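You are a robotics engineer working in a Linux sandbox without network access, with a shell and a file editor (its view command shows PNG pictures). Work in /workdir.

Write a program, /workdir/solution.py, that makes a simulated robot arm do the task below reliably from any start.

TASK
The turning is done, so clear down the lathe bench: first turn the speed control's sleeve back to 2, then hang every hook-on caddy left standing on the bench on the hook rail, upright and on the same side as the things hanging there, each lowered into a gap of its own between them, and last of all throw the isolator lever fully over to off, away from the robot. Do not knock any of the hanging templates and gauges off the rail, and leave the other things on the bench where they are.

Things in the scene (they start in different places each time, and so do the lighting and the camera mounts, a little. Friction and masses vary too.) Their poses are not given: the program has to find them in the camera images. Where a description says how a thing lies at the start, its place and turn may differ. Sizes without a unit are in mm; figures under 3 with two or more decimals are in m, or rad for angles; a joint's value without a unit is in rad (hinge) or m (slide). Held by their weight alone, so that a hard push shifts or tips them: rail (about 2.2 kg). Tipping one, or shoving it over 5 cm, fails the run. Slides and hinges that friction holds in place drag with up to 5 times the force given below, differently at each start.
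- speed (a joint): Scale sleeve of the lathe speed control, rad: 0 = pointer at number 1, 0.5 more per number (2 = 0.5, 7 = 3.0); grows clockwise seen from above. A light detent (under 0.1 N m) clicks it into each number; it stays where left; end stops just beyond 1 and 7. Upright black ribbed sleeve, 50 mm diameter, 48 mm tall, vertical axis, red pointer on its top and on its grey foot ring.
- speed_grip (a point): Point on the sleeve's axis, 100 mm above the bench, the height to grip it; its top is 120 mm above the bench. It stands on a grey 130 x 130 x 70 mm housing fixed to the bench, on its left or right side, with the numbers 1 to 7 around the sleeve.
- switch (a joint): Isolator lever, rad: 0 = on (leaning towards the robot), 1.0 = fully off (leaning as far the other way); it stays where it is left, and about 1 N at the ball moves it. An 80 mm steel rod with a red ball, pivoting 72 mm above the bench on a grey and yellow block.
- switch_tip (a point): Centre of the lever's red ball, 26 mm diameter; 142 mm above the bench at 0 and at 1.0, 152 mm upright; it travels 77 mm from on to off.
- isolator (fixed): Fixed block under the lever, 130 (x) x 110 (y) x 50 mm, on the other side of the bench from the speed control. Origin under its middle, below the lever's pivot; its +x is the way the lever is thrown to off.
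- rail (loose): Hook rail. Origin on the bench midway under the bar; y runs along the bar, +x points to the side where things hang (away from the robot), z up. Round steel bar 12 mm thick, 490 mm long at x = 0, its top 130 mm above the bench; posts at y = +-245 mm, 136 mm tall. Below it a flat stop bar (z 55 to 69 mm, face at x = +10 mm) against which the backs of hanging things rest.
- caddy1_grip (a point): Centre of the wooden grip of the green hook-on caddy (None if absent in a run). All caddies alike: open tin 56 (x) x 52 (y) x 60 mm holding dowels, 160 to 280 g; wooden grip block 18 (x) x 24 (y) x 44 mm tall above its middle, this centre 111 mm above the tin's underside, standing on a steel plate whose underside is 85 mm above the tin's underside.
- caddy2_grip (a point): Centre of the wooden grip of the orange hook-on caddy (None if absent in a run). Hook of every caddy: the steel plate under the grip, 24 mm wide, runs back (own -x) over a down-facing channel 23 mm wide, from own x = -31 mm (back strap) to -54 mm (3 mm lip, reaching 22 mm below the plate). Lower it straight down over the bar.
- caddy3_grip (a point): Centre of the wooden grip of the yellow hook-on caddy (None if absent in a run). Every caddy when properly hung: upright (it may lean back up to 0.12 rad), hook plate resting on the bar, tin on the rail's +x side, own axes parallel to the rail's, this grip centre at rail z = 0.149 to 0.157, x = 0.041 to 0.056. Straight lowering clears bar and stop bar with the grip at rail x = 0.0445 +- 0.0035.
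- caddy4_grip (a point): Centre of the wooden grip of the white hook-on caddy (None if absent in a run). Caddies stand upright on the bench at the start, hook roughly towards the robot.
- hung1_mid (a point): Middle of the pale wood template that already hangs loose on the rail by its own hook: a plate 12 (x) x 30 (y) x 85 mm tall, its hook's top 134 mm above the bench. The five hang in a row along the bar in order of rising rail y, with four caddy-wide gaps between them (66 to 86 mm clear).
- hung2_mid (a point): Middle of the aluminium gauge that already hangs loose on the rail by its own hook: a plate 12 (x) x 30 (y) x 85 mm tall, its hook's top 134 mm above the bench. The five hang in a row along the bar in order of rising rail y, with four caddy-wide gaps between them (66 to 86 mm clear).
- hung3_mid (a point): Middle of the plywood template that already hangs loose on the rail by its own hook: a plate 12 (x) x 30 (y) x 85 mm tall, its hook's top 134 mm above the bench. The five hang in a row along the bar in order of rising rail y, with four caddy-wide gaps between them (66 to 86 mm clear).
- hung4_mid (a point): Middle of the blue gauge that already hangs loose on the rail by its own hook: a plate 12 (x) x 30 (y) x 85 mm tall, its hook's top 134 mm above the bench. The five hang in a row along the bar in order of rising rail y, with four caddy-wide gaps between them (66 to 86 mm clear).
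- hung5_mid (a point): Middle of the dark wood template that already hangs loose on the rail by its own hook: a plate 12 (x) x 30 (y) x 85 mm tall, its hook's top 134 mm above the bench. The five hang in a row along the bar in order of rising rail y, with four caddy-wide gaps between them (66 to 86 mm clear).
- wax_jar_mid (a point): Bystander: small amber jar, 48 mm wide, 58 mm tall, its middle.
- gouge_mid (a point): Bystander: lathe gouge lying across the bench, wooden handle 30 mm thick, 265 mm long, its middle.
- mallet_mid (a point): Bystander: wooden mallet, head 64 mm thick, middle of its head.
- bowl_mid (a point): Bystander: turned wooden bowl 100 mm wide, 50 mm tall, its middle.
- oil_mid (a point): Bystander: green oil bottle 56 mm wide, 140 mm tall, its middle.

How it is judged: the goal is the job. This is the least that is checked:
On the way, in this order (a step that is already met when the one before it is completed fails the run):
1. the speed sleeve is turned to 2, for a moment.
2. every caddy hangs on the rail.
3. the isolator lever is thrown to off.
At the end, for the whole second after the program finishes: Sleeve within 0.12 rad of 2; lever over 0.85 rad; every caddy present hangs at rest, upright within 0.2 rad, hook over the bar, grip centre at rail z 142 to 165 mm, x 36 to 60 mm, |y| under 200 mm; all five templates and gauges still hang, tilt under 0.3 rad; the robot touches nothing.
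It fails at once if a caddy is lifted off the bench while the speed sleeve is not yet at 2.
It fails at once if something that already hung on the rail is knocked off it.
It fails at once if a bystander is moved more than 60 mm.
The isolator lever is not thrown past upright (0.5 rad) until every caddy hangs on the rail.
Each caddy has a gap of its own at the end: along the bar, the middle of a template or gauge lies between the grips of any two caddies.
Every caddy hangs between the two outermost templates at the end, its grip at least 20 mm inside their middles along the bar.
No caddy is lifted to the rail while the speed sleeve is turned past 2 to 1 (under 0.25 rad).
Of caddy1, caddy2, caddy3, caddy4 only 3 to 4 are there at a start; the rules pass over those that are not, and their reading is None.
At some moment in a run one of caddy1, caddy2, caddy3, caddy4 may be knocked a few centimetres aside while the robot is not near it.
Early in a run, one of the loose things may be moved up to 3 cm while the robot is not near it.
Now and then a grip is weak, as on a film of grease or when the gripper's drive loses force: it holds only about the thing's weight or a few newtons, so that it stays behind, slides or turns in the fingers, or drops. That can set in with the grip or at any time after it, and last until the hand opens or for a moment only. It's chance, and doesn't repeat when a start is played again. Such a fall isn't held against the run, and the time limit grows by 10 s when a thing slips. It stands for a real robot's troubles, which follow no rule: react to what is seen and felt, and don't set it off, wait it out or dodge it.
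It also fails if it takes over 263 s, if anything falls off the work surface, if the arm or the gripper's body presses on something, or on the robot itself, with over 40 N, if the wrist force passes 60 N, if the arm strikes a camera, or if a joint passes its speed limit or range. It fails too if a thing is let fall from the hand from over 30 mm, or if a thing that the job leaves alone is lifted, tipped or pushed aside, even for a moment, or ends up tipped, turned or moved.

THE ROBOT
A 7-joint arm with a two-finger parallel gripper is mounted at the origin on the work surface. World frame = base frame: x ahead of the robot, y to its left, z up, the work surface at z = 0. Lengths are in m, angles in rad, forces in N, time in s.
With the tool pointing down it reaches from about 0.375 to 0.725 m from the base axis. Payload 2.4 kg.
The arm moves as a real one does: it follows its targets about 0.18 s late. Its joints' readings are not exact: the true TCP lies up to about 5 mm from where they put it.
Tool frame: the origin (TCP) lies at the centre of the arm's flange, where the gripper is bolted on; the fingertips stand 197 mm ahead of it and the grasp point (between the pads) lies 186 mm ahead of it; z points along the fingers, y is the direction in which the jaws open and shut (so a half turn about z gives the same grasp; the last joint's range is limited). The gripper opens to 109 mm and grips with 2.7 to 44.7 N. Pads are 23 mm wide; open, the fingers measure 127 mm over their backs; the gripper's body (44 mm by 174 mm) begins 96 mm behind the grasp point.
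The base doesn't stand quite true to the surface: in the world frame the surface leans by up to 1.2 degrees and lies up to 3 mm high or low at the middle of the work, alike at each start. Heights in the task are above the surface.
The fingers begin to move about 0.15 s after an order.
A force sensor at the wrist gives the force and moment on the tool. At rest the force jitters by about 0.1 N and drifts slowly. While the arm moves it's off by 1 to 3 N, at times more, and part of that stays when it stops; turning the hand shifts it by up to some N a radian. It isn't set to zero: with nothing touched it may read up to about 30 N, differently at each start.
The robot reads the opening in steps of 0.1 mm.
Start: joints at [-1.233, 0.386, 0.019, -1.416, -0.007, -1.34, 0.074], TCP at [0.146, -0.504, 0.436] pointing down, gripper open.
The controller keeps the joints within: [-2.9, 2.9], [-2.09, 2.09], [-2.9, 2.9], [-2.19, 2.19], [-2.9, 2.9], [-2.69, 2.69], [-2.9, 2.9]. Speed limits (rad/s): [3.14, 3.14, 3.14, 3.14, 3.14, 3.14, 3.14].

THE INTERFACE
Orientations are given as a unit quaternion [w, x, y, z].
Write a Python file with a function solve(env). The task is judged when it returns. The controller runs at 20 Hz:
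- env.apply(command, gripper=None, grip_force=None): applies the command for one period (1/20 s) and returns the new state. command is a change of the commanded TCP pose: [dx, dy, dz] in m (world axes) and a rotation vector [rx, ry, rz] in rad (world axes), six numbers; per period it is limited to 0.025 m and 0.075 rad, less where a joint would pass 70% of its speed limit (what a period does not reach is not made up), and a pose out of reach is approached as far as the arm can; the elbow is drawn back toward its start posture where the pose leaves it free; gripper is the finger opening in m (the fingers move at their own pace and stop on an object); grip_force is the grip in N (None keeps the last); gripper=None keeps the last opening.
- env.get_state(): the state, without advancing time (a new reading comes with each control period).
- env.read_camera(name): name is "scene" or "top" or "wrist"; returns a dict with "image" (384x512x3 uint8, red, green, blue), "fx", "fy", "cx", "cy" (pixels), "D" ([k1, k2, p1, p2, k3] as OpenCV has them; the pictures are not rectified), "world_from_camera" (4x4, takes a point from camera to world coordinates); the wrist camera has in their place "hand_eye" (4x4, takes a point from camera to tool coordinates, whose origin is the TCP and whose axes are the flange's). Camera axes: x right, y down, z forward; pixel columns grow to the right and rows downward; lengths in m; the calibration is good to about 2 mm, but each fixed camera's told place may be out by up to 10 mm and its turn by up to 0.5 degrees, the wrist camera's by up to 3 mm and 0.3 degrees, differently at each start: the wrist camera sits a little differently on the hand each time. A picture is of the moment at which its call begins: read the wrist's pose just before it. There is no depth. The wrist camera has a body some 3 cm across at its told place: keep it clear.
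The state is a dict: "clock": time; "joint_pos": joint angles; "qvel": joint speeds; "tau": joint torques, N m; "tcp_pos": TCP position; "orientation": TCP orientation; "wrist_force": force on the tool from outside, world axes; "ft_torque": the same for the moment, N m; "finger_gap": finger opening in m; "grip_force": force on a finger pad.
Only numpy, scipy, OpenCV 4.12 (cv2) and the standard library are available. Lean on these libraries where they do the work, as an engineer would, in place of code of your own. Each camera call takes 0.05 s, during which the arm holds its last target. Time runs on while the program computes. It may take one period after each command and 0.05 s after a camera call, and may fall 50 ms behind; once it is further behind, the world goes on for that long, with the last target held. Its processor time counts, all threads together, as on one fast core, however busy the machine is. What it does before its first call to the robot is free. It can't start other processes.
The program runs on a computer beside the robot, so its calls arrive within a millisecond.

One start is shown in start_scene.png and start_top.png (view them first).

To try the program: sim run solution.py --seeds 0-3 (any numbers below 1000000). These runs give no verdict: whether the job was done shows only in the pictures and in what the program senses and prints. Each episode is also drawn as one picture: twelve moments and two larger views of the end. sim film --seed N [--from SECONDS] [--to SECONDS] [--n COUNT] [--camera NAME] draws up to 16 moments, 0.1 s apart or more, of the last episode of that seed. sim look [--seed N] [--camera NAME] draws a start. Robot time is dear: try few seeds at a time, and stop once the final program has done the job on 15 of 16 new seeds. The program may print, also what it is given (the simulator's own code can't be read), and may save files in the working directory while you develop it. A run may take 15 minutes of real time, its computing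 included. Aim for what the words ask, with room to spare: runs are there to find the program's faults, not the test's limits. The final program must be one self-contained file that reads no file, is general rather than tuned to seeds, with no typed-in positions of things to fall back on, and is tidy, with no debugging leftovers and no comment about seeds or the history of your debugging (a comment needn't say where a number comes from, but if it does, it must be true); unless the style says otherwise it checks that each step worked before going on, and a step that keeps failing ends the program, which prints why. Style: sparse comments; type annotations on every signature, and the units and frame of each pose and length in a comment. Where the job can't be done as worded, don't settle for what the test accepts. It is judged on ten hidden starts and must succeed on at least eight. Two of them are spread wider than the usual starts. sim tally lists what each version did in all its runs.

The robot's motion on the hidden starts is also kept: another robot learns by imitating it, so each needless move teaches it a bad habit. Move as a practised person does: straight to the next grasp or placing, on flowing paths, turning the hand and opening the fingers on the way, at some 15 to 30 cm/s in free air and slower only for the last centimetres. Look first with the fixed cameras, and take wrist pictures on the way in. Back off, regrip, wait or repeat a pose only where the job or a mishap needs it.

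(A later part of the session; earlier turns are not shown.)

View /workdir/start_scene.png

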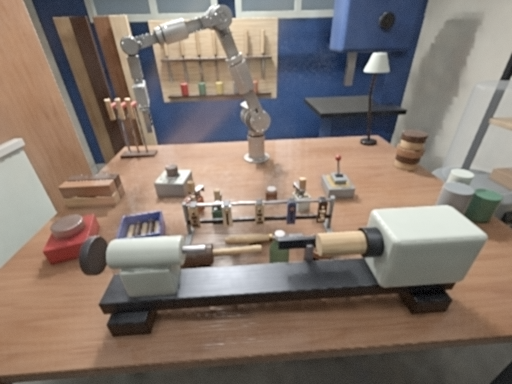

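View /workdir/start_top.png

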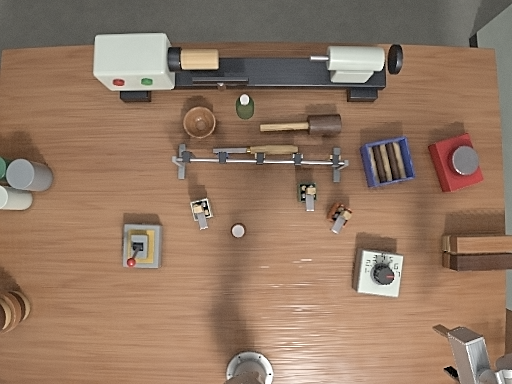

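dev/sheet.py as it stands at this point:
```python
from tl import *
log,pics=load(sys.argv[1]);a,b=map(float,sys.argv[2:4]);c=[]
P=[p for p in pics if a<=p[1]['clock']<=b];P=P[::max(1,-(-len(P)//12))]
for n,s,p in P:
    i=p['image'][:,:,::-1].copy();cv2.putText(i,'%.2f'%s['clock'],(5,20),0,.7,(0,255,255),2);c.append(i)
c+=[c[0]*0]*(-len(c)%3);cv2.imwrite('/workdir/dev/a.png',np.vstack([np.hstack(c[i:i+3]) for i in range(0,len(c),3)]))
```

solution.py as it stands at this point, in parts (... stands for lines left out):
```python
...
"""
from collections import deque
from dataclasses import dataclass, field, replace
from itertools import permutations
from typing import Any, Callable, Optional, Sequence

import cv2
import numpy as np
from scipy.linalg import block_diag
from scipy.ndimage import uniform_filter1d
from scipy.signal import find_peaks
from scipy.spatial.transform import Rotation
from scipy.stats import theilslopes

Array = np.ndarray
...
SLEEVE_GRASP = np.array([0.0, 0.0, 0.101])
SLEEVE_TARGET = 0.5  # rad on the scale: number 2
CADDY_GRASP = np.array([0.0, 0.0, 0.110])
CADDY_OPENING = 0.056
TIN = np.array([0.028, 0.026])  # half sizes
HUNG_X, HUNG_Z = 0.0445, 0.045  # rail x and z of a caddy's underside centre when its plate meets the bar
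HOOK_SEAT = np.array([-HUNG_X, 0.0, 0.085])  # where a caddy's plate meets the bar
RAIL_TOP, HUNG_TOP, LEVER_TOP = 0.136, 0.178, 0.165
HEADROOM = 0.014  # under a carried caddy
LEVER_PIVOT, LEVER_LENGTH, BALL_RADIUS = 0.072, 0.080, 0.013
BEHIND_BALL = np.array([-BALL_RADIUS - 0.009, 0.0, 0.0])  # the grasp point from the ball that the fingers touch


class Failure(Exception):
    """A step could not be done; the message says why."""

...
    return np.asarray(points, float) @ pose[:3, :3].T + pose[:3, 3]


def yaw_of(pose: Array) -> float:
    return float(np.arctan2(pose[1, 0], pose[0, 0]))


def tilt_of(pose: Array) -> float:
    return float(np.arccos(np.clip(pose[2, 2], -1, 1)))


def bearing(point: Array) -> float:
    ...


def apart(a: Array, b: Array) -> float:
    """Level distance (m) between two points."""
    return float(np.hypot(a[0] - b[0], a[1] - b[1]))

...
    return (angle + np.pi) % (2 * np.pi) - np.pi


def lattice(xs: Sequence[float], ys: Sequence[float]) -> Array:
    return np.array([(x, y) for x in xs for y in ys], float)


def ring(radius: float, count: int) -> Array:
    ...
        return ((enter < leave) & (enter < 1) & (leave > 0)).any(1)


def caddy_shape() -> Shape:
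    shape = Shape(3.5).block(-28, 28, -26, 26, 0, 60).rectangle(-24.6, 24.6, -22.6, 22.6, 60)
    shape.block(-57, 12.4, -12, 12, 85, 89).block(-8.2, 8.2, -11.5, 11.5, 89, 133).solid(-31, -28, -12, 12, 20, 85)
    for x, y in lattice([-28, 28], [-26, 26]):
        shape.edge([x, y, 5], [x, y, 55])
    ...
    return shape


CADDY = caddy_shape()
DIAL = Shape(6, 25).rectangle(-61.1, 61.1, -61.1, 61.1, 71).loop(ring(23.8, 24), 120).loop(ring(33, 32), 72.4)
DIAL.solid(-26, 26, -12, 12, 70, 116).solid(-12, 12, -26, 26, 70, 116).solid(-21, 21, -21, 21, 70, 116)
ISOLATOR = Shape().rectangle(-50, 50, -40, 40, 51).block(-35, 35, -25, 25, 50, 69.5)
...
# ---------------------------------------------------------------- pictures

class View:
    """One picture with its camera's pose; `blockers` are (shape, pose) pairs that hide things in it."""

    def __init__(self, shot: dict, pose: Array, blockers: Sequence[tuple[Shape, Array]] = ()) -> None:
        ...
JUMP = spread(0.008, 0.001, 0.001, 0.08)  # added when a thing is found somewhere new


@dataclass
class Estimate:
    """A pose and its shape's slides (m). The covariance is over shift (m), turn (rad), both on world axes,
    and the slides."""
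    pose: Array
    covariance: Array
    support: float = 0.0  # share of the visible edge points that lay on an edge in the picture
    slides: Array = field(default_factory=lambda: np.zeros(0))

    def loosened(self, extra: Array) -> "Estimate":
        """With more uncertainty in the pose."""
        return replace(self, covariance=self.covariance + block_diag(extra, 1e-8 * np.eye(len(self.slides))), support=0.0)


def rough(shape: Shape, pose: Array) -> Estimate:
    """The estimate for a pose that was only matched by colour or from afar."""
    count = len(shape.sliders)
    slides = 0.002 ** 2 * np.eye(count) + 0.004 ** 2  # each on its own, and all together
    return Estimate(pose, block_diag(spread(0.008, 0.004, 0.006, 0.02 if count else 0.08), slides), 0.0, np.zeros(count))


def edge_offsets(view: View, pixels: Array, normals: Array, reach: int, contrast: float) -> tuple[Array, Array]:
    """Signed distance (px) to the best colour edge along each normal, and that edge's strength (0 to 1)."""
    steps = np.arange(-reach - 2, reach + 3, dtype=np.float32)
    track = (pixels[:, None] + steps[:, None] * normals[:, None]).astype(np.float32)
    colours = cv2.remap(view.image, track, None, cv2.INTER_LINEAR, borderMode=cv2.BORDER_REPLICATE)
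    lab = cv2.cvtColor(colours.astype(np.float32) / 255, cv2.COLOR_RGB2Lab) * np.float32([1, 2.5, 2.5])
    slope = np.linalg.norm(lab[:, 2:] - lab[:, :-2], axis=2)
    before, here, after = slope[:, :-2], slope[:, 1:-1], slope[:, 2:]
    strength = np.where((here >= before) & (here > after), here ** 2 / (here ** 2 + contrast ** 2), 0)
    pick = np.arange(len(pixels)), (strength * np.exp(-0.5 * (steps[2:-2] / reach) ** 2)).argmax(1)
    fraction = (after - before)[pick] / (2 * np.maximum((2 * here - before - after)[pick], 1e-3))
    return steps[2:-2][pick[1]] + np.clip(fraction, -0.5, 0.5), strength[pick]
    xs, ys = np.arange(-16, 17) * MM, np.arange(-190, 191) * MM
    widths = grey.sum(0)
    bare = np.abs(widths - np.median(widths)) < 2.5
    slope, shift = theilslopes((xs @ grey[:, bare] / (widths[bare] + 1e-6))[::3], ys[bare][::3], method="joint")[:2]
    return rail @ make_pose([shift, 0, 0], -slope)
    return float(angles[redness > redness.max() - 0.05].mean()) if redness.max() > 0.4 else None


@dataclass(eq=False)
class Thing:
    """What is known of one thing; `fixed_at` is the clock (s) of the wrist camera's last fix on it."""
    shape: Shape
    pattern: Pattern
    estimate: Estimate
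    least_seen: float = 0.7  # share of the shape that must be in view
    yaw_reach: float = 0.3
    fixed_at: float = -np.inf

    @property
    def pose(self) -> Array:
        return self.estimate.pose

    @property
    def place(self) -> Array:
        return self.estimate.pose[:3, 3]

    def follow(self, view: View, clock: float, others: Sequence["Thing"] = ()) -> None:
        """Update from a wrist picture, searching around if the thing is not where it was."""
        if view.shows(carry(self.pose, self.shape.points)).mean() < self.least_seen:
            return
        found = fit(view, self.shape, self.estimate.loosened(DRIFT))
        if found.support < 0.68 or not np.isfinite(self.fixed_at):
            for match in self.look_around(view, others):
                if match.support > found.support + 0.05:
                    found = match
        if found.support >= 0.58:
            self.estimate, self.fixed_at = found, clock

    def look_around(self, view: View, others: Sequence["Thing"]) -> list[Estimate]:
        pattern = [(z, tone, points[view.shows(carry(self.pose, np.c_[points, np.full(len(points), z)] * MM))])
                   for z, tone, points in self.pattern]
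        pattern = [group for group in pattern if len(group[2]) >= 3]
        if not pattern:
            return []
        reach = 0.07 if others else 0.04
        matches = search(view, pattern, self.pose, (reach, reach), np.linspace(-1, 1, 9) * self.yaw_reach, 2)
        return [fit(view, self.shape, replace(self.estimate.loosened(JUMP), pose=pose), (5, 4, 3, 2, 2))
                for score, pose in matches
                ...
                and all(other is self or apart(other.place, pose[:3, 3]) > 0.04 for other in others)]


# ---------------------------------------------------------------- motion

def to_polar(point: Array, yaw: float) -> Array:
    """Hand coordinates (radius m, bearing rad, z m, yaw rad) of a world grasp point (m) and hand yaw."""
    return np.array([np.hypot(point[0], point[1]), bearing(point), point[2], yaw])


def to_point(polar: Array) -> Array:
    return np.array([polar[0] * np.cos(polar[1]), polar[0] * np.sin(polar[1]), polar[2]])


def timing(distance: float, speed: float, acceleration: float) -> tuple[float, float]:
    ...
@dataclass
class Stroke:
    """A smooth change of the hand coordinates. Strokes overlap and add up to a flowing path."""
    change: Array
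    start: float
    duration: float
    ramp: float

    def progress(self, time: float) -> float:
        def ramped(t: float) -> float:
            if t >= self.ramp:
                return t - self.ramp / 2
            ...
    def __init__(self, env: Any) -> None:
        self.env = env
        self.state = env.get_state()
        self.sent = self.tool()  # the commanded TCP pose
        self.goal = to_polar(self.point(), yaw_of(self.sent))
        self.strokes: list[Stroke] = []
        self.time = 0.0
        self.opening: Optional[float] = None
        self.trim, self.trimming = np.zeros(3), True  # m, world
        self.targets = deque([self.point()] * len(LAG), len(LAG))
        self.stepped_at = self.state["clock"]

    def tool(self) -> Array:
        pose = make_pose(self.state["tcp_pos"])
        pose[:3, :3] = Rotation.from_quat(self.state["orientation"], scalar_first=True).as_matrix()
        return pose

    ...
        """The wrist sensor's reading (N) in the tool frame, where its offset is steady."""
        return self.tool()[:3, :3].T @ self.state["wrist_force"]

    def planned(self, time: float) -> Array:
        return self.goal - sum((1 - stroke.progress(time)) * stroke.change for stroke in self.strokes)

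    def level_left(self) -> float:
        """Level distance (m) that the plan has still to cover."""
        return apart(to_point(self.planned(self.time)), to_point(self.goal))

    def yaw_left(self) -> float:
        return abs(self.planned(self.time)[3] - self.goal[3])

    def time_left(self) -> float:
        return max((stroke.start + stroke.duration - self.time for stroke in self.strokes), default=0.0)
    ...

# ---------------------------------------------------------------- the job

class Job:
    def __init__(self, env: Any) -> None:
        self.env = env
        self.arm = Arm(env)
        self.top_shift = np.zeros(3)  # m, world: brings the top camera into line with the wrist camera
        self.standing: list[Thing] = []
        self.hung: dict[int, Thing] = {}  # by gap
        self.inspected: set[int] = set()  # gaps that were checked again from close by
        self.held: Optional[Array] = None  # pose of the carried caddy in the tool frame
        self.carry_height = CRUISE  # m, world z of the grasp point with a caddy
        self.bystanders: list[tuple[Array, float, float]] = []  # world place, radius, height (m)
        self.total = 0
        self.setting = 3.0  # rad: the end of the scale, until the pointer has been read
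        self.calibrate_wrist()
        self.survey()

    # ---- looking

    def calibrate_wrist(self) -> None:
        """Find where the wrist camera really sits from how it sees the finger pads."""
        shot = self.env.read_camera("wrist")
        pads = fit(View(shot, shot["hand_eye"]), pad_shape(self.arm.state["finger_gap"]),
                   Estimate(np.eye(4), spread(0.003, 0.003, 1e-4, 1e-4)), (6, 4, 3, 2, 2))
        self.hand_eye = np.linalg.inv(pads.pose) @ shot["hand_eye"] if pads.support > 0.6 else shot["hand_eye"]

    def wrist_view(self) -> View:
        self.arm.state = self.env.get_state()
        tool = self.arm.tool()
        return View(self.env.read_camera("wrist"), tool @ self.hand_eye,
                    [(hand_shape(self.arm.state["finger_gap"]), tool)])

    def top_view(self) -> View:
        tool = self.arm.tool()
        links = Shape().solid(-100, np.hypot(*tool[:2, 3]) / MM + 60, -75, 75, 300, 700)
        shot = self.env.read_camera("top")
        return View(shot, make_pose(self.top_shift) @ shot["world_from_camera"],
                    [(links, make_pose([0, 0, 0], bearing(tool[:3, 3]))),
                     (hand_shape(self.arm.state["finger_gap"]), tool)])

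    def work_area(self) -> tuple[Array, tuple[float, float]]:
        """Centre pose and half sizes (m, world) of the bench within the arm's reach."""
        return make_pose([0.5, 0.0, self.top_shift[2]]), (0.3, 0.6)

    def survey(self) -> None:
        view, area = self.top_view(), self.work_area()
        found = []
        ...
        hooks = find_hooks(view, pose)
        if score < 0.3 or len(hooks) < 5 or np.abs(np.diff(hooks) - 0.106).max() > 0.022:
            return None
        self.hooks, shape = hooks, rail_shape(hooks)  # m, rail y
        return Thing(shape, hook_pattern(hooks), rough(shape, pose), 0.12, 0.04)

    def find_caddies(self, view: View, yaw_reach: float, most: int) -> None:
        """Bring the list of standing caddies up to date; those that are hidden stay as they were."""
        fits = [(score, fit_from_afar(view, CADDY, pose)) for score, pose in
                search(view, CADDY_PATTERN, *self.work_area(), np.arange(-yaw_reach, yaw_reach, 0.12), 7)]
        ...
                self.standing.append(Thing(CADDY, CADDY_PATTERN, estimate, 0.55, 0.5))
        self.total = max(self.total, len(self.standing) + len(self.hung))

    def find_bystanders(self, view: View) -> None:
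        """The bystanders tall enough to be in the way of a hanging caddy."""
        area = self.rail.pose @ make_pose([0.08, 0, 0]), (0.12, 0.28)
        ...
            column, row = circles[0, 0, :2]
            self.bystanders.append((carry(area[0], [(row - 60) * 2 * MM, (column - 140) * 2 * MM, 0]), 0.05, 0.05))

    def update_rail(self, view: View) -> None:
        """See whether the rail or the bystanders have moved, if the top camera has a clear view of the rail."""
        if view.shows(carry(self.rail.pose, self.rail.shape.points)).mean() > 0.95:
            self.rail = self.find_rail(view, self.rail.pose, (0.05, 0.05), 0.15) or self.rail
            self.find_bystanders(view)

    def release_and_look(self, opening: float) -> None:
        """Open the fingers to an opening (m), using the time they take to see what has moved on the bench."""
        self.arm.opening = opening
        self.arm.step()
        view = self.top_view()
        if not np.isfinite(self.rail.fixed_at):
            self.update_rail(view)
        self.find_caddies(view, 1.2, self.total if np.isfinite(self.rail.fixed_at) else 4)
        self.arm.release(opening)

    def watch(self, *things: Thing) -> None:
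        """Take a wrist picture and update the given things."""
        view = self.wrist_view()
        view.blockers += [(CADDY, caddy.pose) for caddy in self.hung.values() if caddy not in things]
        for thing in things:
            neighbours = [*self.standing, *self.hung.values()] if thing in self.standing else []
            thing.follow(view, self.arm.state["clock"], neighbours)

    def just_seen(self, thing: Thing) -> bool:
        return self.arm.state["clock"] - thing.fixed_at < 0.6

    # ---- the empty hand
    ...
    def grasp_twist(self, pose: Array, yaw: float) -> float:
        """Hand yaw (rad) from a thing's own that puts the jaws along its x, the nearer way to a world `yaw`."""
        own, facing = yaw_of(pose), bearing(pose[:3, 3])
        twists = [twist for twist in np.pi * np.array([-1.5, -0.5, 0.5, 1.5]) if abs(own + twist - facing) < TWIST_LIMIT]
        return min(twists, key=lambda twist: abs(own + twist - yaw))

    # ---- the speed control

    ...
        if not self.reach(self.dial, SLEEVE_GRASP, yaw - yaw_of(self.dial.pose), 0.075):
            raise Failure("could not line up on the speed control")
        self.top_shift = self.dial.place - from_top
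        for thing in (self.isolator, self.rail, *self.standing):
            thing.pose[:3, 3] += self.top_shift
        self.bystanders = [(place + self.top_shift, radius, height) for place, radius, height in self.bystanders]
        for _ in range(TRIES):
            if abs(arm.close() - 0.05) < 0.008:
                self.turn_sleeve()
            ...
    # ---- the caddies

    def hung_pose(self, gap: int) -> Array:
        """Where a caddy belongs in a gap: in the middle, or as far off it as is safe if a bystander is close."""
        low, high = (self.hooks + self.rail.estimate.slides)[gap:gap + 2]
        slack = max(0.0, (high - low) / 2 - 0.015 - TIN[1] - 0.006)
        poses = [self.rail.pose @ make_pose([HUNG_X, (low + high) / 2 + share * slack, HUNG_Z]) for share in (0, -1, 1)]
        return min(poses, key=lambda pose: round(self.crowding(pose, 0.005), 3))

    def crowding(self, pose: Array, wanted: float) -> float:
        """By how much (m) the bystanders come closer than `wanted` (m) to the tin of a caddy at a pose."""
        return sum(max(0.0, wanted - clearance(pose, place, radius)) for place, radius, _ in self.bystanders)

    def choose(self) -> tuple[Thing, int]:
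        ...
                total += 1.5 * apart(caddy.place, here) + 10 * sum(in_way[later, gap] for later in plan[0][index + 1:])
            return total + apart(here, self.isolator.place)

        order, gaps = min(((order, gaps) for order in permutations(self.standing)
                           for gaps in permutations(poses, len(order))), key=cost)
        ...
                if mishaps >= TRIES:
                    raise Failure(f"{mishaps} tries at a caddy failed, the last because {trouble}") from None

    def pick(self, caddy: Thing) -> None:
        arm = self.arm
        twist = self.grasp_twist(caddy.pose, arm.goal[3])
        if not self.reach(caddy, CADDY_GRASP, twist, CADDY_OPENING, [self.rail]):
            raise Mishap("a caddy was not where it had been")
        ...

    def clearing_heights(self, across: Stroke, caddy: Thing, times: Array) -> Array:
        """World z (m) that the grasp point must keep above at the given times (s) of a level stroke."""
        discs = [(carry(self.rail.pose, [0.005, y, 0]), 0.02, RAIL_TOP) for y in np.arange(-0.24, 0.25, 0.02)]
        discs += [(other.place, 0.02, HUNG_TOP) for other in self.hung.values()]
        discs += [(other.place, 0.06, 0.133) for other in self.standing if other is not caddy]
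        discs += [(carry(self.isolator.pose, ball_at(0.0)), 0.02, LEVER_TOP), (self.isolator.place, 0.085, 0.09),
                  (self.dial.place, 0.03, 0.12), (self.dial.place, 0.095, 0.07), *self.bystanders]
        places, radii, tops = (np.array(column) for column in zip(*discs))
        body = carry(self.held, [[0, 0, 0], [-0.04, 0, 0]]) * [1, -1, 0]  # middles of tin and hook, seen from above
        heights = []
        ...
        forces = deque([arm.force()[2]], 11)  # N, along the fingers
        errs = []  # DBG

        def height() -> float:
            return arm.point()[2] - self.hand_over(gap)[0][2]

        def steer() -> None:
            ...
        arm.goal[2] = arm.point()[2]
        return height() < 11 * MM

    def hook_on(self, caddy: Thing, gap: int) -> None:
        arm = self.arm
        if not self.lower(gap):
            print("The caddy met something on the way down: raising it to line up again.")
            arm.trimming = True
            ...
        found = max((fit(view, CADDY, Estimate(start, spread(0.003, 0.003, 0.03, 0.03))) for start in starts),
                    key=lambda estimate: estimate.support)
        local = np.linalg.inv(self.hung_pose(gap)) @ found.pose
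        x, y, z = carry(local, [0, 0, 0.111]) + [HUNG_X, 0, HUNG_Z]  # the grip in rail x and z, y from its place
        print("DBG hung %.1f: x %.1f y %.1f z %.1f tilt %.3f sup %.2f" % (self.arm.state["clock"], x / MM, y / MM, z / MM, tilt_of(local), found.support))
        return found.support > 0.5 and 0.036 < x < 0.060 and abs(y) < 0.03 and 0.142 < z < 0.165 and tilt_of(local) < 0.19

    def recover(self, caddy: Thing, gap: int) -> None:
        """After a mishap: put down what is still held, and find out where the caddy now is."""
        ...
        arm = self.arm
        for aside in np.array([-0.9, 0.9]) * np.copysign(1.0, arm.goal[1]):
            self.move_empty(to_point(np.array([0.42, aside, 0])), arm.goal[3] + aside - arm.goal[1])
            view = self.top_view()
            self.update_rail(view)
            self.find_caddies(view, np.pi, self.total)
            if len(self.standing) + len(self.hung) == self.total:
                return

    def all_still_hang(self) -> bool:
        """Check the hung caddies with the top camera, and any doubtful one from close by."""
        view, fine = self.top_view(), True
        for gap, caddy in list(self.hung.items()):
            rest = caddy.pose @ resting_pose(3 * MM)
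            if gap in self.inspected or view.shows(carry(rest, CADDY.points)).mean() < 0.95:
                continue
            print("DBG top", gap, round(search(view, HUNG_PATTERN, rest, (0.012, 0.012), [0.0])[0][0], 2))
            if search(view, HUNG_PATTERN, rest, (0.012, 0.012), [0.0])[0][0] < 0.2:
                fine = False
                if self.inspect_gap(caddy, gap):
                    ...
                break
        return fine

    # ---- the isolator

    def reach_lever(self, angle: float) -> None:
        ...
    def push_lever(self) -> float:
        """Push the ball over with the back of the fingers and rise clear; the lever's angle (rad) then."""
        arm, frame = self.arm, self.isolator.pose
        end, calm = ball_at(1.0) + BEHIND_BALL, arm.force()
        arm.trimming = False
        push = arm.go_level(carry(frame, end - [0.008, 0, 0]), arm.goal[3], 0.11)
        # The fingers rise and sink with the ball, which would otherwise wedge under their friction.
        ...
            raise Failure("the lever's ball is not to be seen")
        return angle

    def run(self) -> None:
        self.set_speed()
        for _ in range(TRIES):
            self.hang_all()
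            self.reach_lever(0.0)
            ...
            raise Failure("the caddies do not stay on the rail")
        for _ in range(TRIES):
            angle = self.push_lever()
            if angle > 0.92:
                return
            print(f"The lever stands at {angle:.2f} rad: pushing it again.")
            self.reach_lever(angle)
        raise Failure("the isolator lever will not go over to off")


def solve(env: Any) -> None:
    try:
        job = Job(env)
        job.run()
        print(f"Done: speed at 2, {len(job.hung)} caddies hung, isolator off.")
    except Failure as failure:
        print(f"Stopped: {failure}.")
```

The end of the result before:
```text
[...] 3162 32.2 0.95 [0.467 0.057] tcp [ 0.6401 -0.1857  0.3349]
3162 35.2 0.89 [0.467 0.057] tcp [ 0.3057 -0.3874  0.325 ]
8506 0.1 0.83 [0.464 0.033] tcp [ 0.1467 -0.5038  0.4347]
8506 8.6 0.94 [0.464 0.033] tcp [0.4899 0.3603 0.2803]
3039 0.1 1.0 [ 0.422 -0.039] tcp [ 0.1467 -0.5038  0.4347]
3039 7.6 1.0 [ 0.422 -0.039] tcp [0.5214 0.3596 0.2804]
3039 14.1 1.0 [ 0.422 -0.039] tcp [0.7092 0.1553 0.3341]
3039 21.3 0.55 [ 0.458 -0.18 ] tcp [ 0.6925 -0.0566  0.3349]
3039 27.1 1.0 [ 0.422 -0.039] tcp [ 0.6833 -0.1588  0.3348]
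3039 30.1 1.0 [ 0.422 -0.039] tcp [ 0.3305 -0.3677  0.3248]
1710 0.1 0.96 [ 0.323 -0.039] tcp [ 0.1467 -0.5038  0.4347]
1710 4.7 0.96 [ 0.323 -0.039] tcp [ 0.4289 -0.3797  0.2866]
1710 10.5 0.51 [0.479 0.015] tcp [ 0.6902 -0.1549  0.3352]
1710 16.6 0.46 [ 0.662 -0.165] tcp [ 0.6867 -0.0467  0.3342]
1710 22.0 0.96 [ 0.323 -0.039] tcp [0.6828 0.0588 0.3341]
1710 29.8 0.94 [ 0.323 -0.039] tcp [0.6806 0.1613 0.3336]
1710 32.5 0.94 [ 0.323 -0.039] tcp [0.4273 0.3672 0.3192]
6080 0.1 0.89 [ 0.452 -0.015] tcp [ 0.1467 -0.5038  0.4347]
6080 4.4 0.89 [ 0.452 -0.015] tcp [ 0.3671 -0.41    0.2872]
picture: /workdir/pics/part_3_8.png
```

View /workdir/pics/part_3_8.png

```bash
cd /workdir/dev; python sheet.py 3162 9.5 16.5
```

View /workdir/dev/a.png

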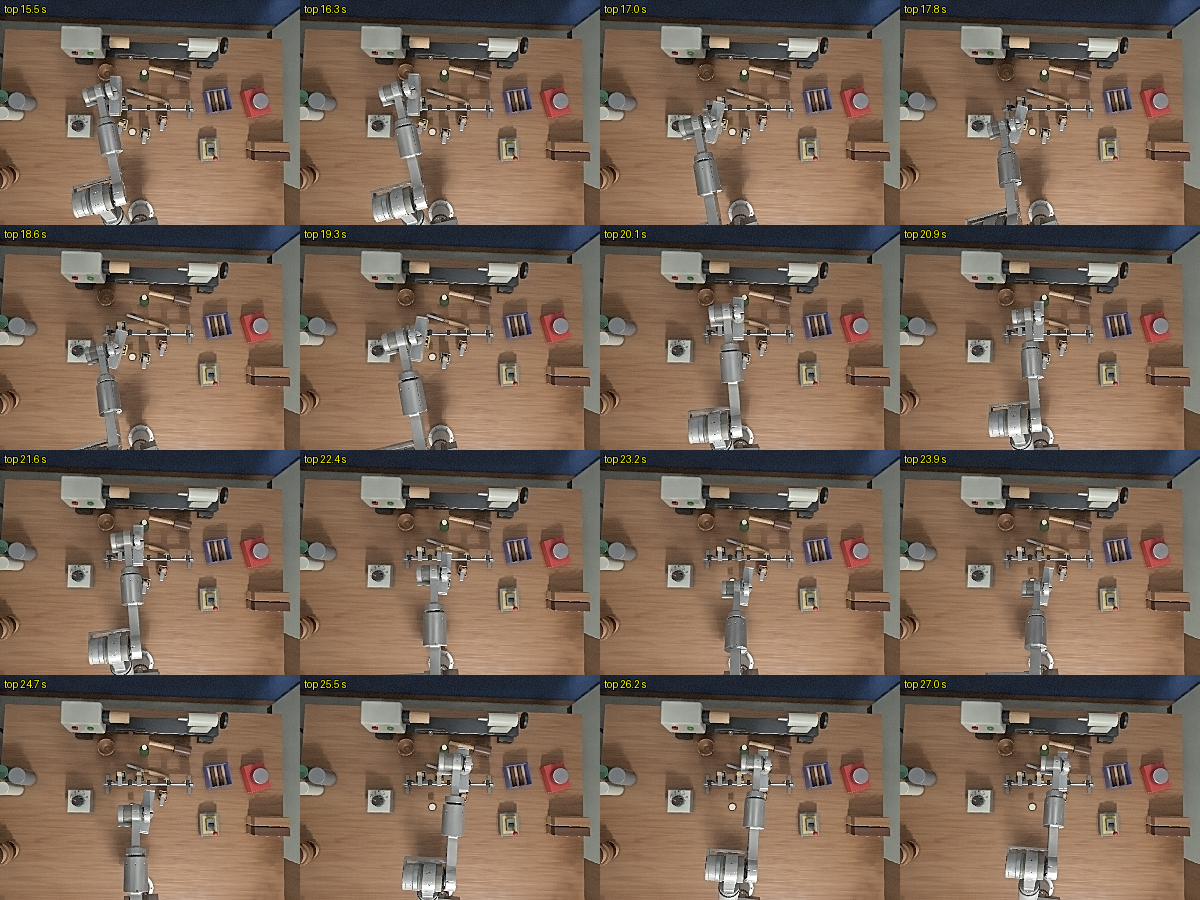

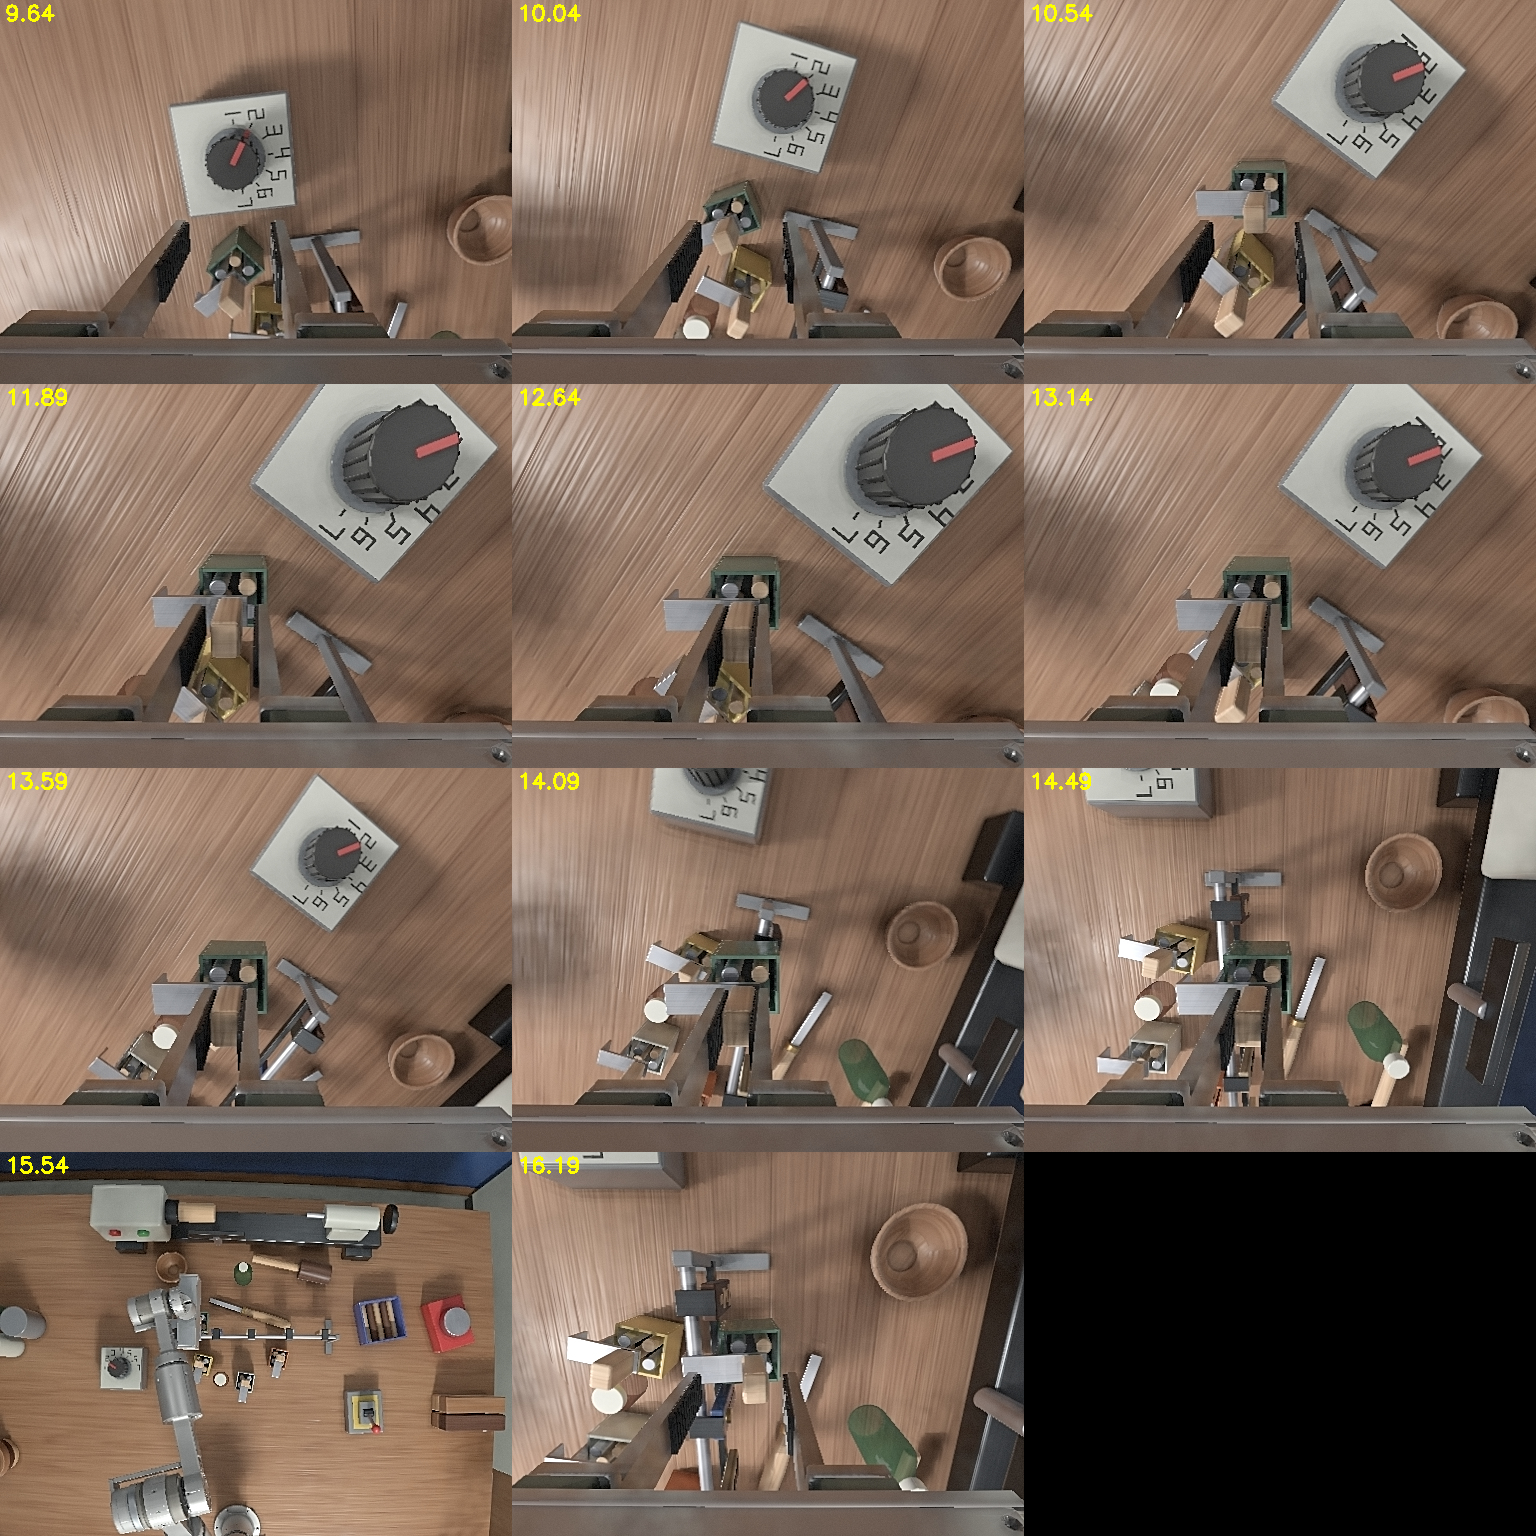

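```bash
cd /workdir/dev && cp ../solution.py sol_v8.py && cat ed.py && cat > e30.py <<'E'
import re
p='/workdir/solution.py';s=open(p).read()
s=''.join(l for l in s.splitlines(True) if 'DBG' not in l)
def rep(a,b):
    global s
    assert s.count(a)==1,(s.count(a),a)
    s=s.replace(a,b)
def between(a,b,new):
    global s
    i=s.index(a);j=s.index(b,i);s=s[:i]+new+s[j:]

# bystanders
rep('''# ---------------------------------------------------------------- motion
''','''@dataclass
class Bystander:
    """A round thing tall enough to be in the way of a hanging caddy; one without a pattern is found by its rim."""
    radius: float  # m
    height: float  # m
    pattern: Optional[Pattern] = None
    place: Optional[Array] = None  # m, world

    def locate(self, view: View, frame: Array, reach: Sequence[float]) -> None:
        """Look for it in a top picture, within `reach` (m) of the origin of a frame on the bench."""
        if self.pattern:
            score, pose = search(view, self.pattern, frame, reach, [0.0])[0]
            self.place = pose[:3, 3] if score > 0.6 else self.place
            return
        step = 2 * MM
        half, rim = np.ceil(np.asarray(reach) / step).astype(int), round(self.radius / step)
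        plan = cv2.cvtColor(view.plan_view(frame, self.height, half, step), cv2.COLOR_RGB2GRAY)
        circles = cv2.HoughCircles(plan, cv2.HOUGH_GRADIENT, 1, 100, param1=40, param2=18,
                                   minRadius=rim - 2, maxRadius=rim + 1)
        if circles is not None:
            self.place = carry(frame, [*(circles[0, 0, 1::-1] - half) * step, 0])

    def follow(self, view: View) -> None:
        """Look for it near its last place, if the top camera has a clear view of that."""
        reach = 0.04 if self.pattern else 0.04 + self.radius
        if view.shows(self.place + np.c_[ring(0.04 + self.radius, 12), np.full(12, self.height)]).all():
            self.locate(view, make_pose(self.place), (reach, reach))


# ---------------------------------------------------------------- motion
''')
between('    def find_bystanders(','    def release_and_look','''    def update_rail(self, view: View) -> None:
        """See whether the rail has moved, if the top camera has a clear view of it."""
        if view.shows(carry(self.rail.pose, self.rail.shape.points)).mean() > 0.95:
            self.rail = find_rail(view, self.rail.pose, (0.05, 0.05), 0.15) or self.rail

''')
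rep('''            self.update_rail(view)
        self.find_caddies(view, 1.2,''','''            self.update_rail(view)
        for bystander in self.bystanders:
            bystander.follow(view)
        self.find_caddies(view, 1.2,''')
between('    def survey(','    def find_caddies','')
between('class Job:','    def wrist_view','''class Job:
    """The whole task, and what is known of the bench."""

    def __init__(self, env: Any) -> None:
        self.env = env
        self.arm = Arm(env)
        self.hand_eye = calibrate_wrist(env)  # pose of the wrist camera in the tool frame
        self.top_shift = np.zeros(3)  # m, world: brings the top camera into line with the wrist camera
        self.standing: list[Thing] = []
        self.hung: dict[int, Thing] = {}  # by gap
        self.total = 0  # caddies
        self.inspected: set[int] = set()  # gaps that were checked again from close by
        self.held: Optional[Array] = None  # pose of the carried caddy in the tool frame
        self.carry_height = CRUISE  # m, world z of the grasp point with a caddy
        self.setting = 3.0  # rad: the end of the scale, until the pointer has been read
        view, (bench, reach) = self.top_view(), self.work_area()
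        self.dial = find_fixture(view, "speed control", DIAL, DIAL_PATTERN, bench, reach)
        self.isolator = find_fixture(view, "isolator", ISOLATOR, ISOLATOR_PATTERN, bench, reach)
        self.rail = find_rail(view, bench, (0.25, 0.25), 0.45)
        if self.rail is None:
            raise Failure("the rail with its five templates is not to be seen")
        self.bystanders = find_bystanders(view, self.rail.pose)
        self.find_caddies(view, 1.2, 4)
        if self.total < 3:
            raise Failure(f"only {self.total} caddies are to be seen")

    # ---- looking

''')
rep('''# ---------------------------------------------------------------- motion
''','''def find_fixture(view: View, name: str, shape: Shape, pattern: Pattern, frame: Array, reach: Sequence[float]) -> Thing:
    """A fixed thing in a top picture, within `reach` (m) of the origin of a frame on the bench."""
    matches = search(view, pattern, frame, reach, np.arange(-0.77, 0.78, 0.11), 2, 4 * MM)
    fits = [(score, fit_from_afar(view, shape, pose)) for score, pose in matches]
    score, estimate = max(fits, key=lambda match: match[0] * match[1].support)
    if score < 0.15:
        raise Failure(f"the {name} is not to be seen")
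    return Thing(shape, pattern, estimate)


def find_rail(view: View, frame: Array, reach: Sequence[float], yaw_reach: float) -> Optional[Thing]:
    """The rail in a top picture, within `reach` (m) and `yaw_reach` (rad) of a frame on the bench."""
    score, pose = search(view, RAIL_PATTERN, frame, reach, np.arange(-yaw_reach, yaw_reach, 0.015))[0]
    pose = find_bar(view, pose)
    hooks = find_hooks(view, pose)
    if score < 0.3 or len(hooks) < 5 or np.abs(np.diff(hooks) - 0.106).max() > 0.022:
        return None
    shape = rail_shape(hooks)
    return Thing(shape, hook_pattern(hooks), rough(shape, pose), least_seen=0.12, yaw_reach=0.04, hooks=hooks)


def find_bystanders(view: View, rail: Array) -> list[Bystander]:
    """Those of the jar, the bottle and the bowl that stand near the hanging side of the rail at a pose."""
    bystanders = [Bystander(0.024, 0.058, JAR_PATTERN), Bystander(0.028, 0.14, BOTTLE_PATTERN), Bystander(0.05, 0.05)]
    for bystander in bystanders:
        bystander.locate(view, rail @ make_pose([0.08, 0, 0]), (0.12, 0.28))
    return [bystander for bystander in bystanders if bystander.place is not None]


def calibrate_wrist(env: Any) -> Array:
    """The wrist camera's pose in the tool frame, corrected by how it sees the finger pads."""
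    shot = env.read_camera("wrist")
    pads = fit(View(shot, shot["hand_eye"]), pad_shape(env.get_state()["finger_gap"]),
               Estimate(np.eye(4), spread(0.003, 0.003, 1e-4, 1e-4)), (6, 4, 3, 2, 2))
    return np.linalg.inv(pads.pose) @ shot["hand_eye"] if pads.support > 0.6 else shot["hand_eye"]


# ---------------------------------------------------------------- motion
''')
rep('''    yaw_reach: float = 0.3
    fixed_at: float = -np.inf
''','''    yaw_reach: float = 0.3  # rad by which it may have turned when it is searched for
    fixed_at: float = -np.inf
    hooks: Sequence[float] = ()  # m, own y of the rail's template hooks, before the estimate's slides
''')
s=s.replace('self.hooks','self.rail.hooks')
rep('''        for thing in (self.isolator, self.rail, *self.standing):
            thing.pose[:3, 3] += self.top_shift
        self.bystanders = [(place + self.top_shift, radius, height) for place, radius, height in self.bystanders]
''','''        for thing in (self.isolator, self.rail, *self.standing, *self.bystanders):
            thing.place[:] += self.top_shift
''')
rep('clearance(pose, place, radius)) for place, radius, _ in self.bystanders)','clearance(pose, other.place, other.radius)) for other in self.bystanders)')
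rep('''(self.dial.place, 0.095, 0.07), *self.bystanders]
''','''(self.dial.place, 0.095, 0.07)]
        discs += [(other.place, other.radius, other.height) for other in self.bystanders]
''')
rep('''        discs = [(carry(self.rail.pose, [0.005''','''        # What is in the way, as (world place, radius, top above the bench), all in m.
        discs = [(carry(self.rail.pose, [0.005''')
rep('''    def run(self) -> None:
        self.set_speed()''','''    def run(self) -> None:
        """Do the three steps in order; raises Failure if one of them cannot be done."""
        self.set_speed()''')
rep('''            if angle > 0.92:
                return
''','''            if angle > 0.92:
                print(f"Done: sleeve at {self.setting:.2f} rad, {self.total} caddies hung, lever at {angle:.2f} rad.")
                return
''')
rep('''        job = Job(env)
        job.run()
        print(f"Done: speed at 2, {len(job.hung)} caddies hung, isolator off.")
''','''        Job(env).run()
''')
# units and frames
rep('''def yaw_of(pose: Array) -> float:
''','''def yaw_of(pose: Array) -> float:
    """Turn (rad) of a pose about its parent frame's z."""
''')
rep('''def tilt_of(pose: Array) -> float:
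''','''def tilt_of(pose: Array) -> float:
    """Lean (rad) of a pose from its parent frame's z."""
''')
rep('"""Level distance (m) between two points."""','"""Level distance (m) between two world points (m)."""')
rep('''def lattice(xs: Sequence[float], ys: Sequence[float]) -> Array:
''','''def lattice(xs: Sequence[float], ys: Sequence[float]) -> Array:
    """All xy points of a grid, in the caller's unit and frame, as are those of `ring` and `border`."""
''')
rep('''def caddy_shape() -> Shape:
''','''def caddy_shape() -> Shape:
    """Tin, hook plate and grip (mm, caddy frame: origin under the middle of the tin)."""
''')
rep('''CADDY = caddy_shape()
''','''# Edges in mm, in each thing's own frame, whose origin is on the bench.
CADDY = caddy_shape()
''')
rep('''"""One picture with its camera's pose; `blockers` are (shape, pose) pairs that hide things in it."""''','''"""One picture with its camera's world pose; `blockers` are (shape, world pose) pairs that hide things in it."""''')
rep('''        return replace(self, covariance=self.covariance + block_diag(extra, 1e-8 * np.eye(len(self.slides))), support=0.0)
''','''        extra = block_diag(extra, 1e-8 * np.eye(len(self.slides)))
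        return replace(self, covariance=self.covariance + extra, support=0.0)
''')
rep('''    return Estimate(pose, block_diag(spread(0.008, 0.004, 0.006, 0.02 if count else 0.08), slides), 0.0, np.zeros(count))
''','''    covariance = block_diag(spread(0.008, 0.004, 0.006, 0.02 if count else 0.08), slides)
    return Estimate(pose, covariance, 0.0, np.zeros(count))
''')
rep('''    def place(self) -> Array:
''','''    def place(self) -> Array:
        """Its origin (m, world)."""
''')
rep('''    def look_around(self, view: View, others: Sequence["Thing"]) -> list[Estimate]:
''','''    def look_around(self, view: View, others: Sequence["Thing"]) -> list[Estimate]:
        """Fits to the best colour matches near its last pose that are not one of the `others`."""
''')
rep('reach = 0.07 if others else 0.04\n','reach = 0.07 if others else 0.04  # m\n')
rep('reach = 0.04 if self.pattern else 0.04 + self.radius\n','reach = 0.04 if self.pattern else 0.04 + self.radius  # m\n')
rep('step = 2 * MM\n        half, rim','step = 2 * MM  # m per cell\n        half, rim')
rep('''def to_point(polar: Array) -> Array:
''','''def to_point(polar: Array) -> Array:
    """The world grasp point (m) of hand coordinates."""
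''')
rep('''    change: Array
    start: float
    duration: float
    ramp: float

    def progress(self, time: float) -> float:
''','''    change: Array  # m and rad, as from `to_polar`
    start: float  # s
    duration: float  # s
    ramp: float  # s

    def progress(self, time: float) -> float:
        """Share of the change that is made at a time (s)."""
''')
rep('self.sent = self.tool()  # the commanded TCP pose\n        self.goal = to_polar(self.point(), yaw_of(self.sent))\n','self.sent = self.tool()  # the commanded TCP pose (world)\n        self.goal = to_polar(self.point(), yaw_of(self.sent))  # hand coordinates at the end of all strokes\n')
rep('self.opening: Optional[float] = None\n','self.opening: Optional[float] = None  # m\n')
rep('len(LAG), len(LAG))\n','len(LAG), len(LAG))  # m, world, newest first\n')
rep('''    def tool(self) -> Array:
''','''    def tool(self) -> Array:
        """The measured TCP pose (world)."""
''')
rep('''    def planned(self, time: float) -> Array:
''','''    def planned(self, time: float) -> Array:
        """The hand coordinates that the plan has at a time (s)."""
''')
rep('''    def yaw_left(self) -> float:
''','''    def yaw_left(self) -> float:
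        """Turn (rad) that the plan has still to make."""
''')
rep('''        twists = [twist for twist in np.pi * np.array([-1.5, -0.5, 0.5, 1.5]) if abs(own + twist - facing) < TWIST_LIMIT]
        return min(twists, key=lambda twist: abs(own + twist - yaw))
''','''        twists = np.pi * np.array([-1.5, -0.5, 0.5, 1.5])
        return min(twists[np.abs(own + twists - facing) < TWIST_LIMIT], key=lambda twist: abs(own + twist - yaw))
''')
rep('''        return found.support > 0.5 and 0.036 < x < 0.060 and abs(y) < 0.03 and 0.142 < z < 0.165 and tilt_of(local) < 0.19
''','''        in_place = 0.036 < x < 0.060 and abs(y) < 0.03 and 0.142 < z < 0.165
        return found.support > 0.5 and in_place and tilt_of(local) < 0.19
''')
rep("# the grip in rail x and z, y from its place","# m: the grip's rail x and z, y from its place")
rep('''        links = Shape().solid(-100, np.hypot(*tool[:2, 3]) / MM + 60, -75, 75, 300, 700)
''','''        links = Shape().solid(-100, np.hypot(*tool[:2, 3]) / MM + 60, -75, 75, 300, 700)  # mm, along the arm's bearing
''')
rep('"""Centre pose and half sizes (m, world) of the bench within the arm\'s reach."""','"""The region to search, the bench within the arm\'s reach: its centre\'s pose and half sizes (m, world)."""')
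rep('"""Bring the list of standing caddies up to date; those that are hidden stay as they were."""','"""Update the standing caddies, looking within `yaw_reach` (rad) of world x; hidden ones stay as they were."""')
rep('''"""Where a caddy belongs in a gap: in the middle, or as far off it as is safe if a bystander is close."""''','''"""A caddy's world pose in a gap: in the middle, or as far off it as is safe if a bystander is close."""''')
rep('''        slack = max(0.0, (high - low) / 2 - 0.015 - TIN[1] - 0.006)
''','''        slack = max(0.0, (high - low) / 2 - 0.015 - TIN[1] - 0.006)  # m, less half a template, half a tin and a margin
''')
rep('''    def pick(self, caddy: Thing) -> None:
''','''    def pick(self, caddy: Thing) -> None:
        """Take a standing caddy by its grip and note its pose in the tool frame."""
''')
rep('''    def hook_on(self, caddy: Thing, gap: int) -> None:
''','''    def hook_on(self, caddy: Thing, gap: int) -> None:
        """Lower the caddy, let go, and see on the way up that it hangs."""
''')
rep('''        def height() -> float:
''','''        def height() -> float:  # m, of the plate above the bar
''')
rep('''"""Check the hung caddies with the top camera, and any doubtful one from close by."""''','''"""Check the hung caddies with the top camera; False if the hand had to go and look at one from close by."""''')
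between('        view, fine = self.top_view(), True','    # ---- the isolator','''        view = self.top_view()
        for gap, caddy in self.hung.items():
            rest = caddy.pose @ resting_pose(3 * MM)
            if (gap in self.inspected or view.shows(carry(rest, CADDY.points)).mean() < 0.95
                    or search(view, HUNG_PATTERN, rest, (0.012, 0.012), [0.0])[0][0] >= 0.2):
                continue
            if self.inspect_gap(caddy, gap):
                self.inspected.add(gap)
            else:
                print("A caddy has come off the rail.")
                del self.hung[gap]
                self.look_again()
            return False
        return True

''')
rep('''        end, calm = ball_at(1.0) + BEHIND_BALL, arm.force()
''','''        end, calm = ball_at(1.0) + BEHIND_BALL, arm.force()  # m in the isolator's frame, N in the tool's
''')
between('TIN = np.array','class Failure','''TIN = np.array([0.028, 0.026])  # half sizes
HUNG_X, HUNG_Z = 0.0445, 0.045  # rail x and z of a caddy's underside centre when its plate meets the bar
HOOK_SEAT = np.array([-HUNG_X, 0.0, 0.085])  # where a caddy's plate meets the bar
RAIL_TOP, HUNG_TOP, LEVER_TOP = 0.136, 0.178, 0.165  # above the bench
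HEADROOM = 0.014  # under a carried caddy
LEVER_PIVOT, LEVER_LENGTH, BALL_RADIUS = 0.072, 0.080, 0.013
BEHIND_BALL = np.array([-BALL_RADIUS - 0.009, 0.0, 0.0])  # the grasp point from the ball that the fingers touch


''')
rep('CADDY_OPENING = 0.056\n','CADDY_OPENING = 0.056  # of the fingers\n')
open(p,'w').write(s)
E
python e30.py && cd .. && awk 'length>120{print FILENAME": "FNR": "length}' solution.py; python -m pyflakes solution.py 2>&1 | head; python - <<'E'
import ast,re
src=open('/workdir/solution.py').read();t=ast.parse(src)
for n in ast.walk(t):
    if isinstance(n,ast.FunctionDef):
        if n.returns is None or any(a.annotation is None and a.arg!='self' for a in n.args.args): print('ann',n.name)
        if len(re.findall(r'\b'+n.name+r'\b',src))<2: print('unused',n.name)
for w in set(re.findall(r'\b[A-Z][A-Z_]{2,}\b',src))|{'deque','field','replace','permutations','Callable','block_diag','theilslopes'}:
    if len(re.findall(r'\b'+w+r'\b',src))<2: print('once',w)
E
cat dev/t9.py; ls dev/looks | head -3
```

```text
s=open('/workdir/solution.py').read()
def rep(a,b):
    global s
    assert s.count(a)==1,(s.count(a),a); s=s.replace(a,b)
def between(a,b,new):
    global s
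    assert s.count(a)==1,(s.count(a),a); i=s.index(a); j=s.index(b,i); s=s[:i]+new+s[j:]
def save(): open('/workdir/solution.py','w').write(s)
once BORDER_REPLICATE
once HOUGH_GRADIENT
from tl import *
class Env:
    def __init__(s,im): s.im=im
    def get_state(s): return D0['state']
    def read_camera(s,n): return dict(D0[n],image=s.im) if n=='top' else D0[n]
for f in sorted(glob.glob('/workdir/dev/looks/top_*')):
    t=time.time()
    try: j=Job(Env(cv2.imread(f)[:,:,::-1].copy()))
    except Failure as e: print(f,e);continue
    t1=time.time();j.find_bystanders(j.top_view());c,g=j.choose()
    print(f[-7:-4],'%.2f %.3f'%(t1-t,time.time()-t1),j.total,'yaw %.2f iso %.2f'%(yaw_of(j.dial.pose),yaw_of(j.isolator.pose)),[(r,round(min(clearance(j.hung_pose(g),p,r) for g in range(4))*1e3)) for p,r,h in j.bystanders])
top_0.png
top_1.png
top_100.png
```

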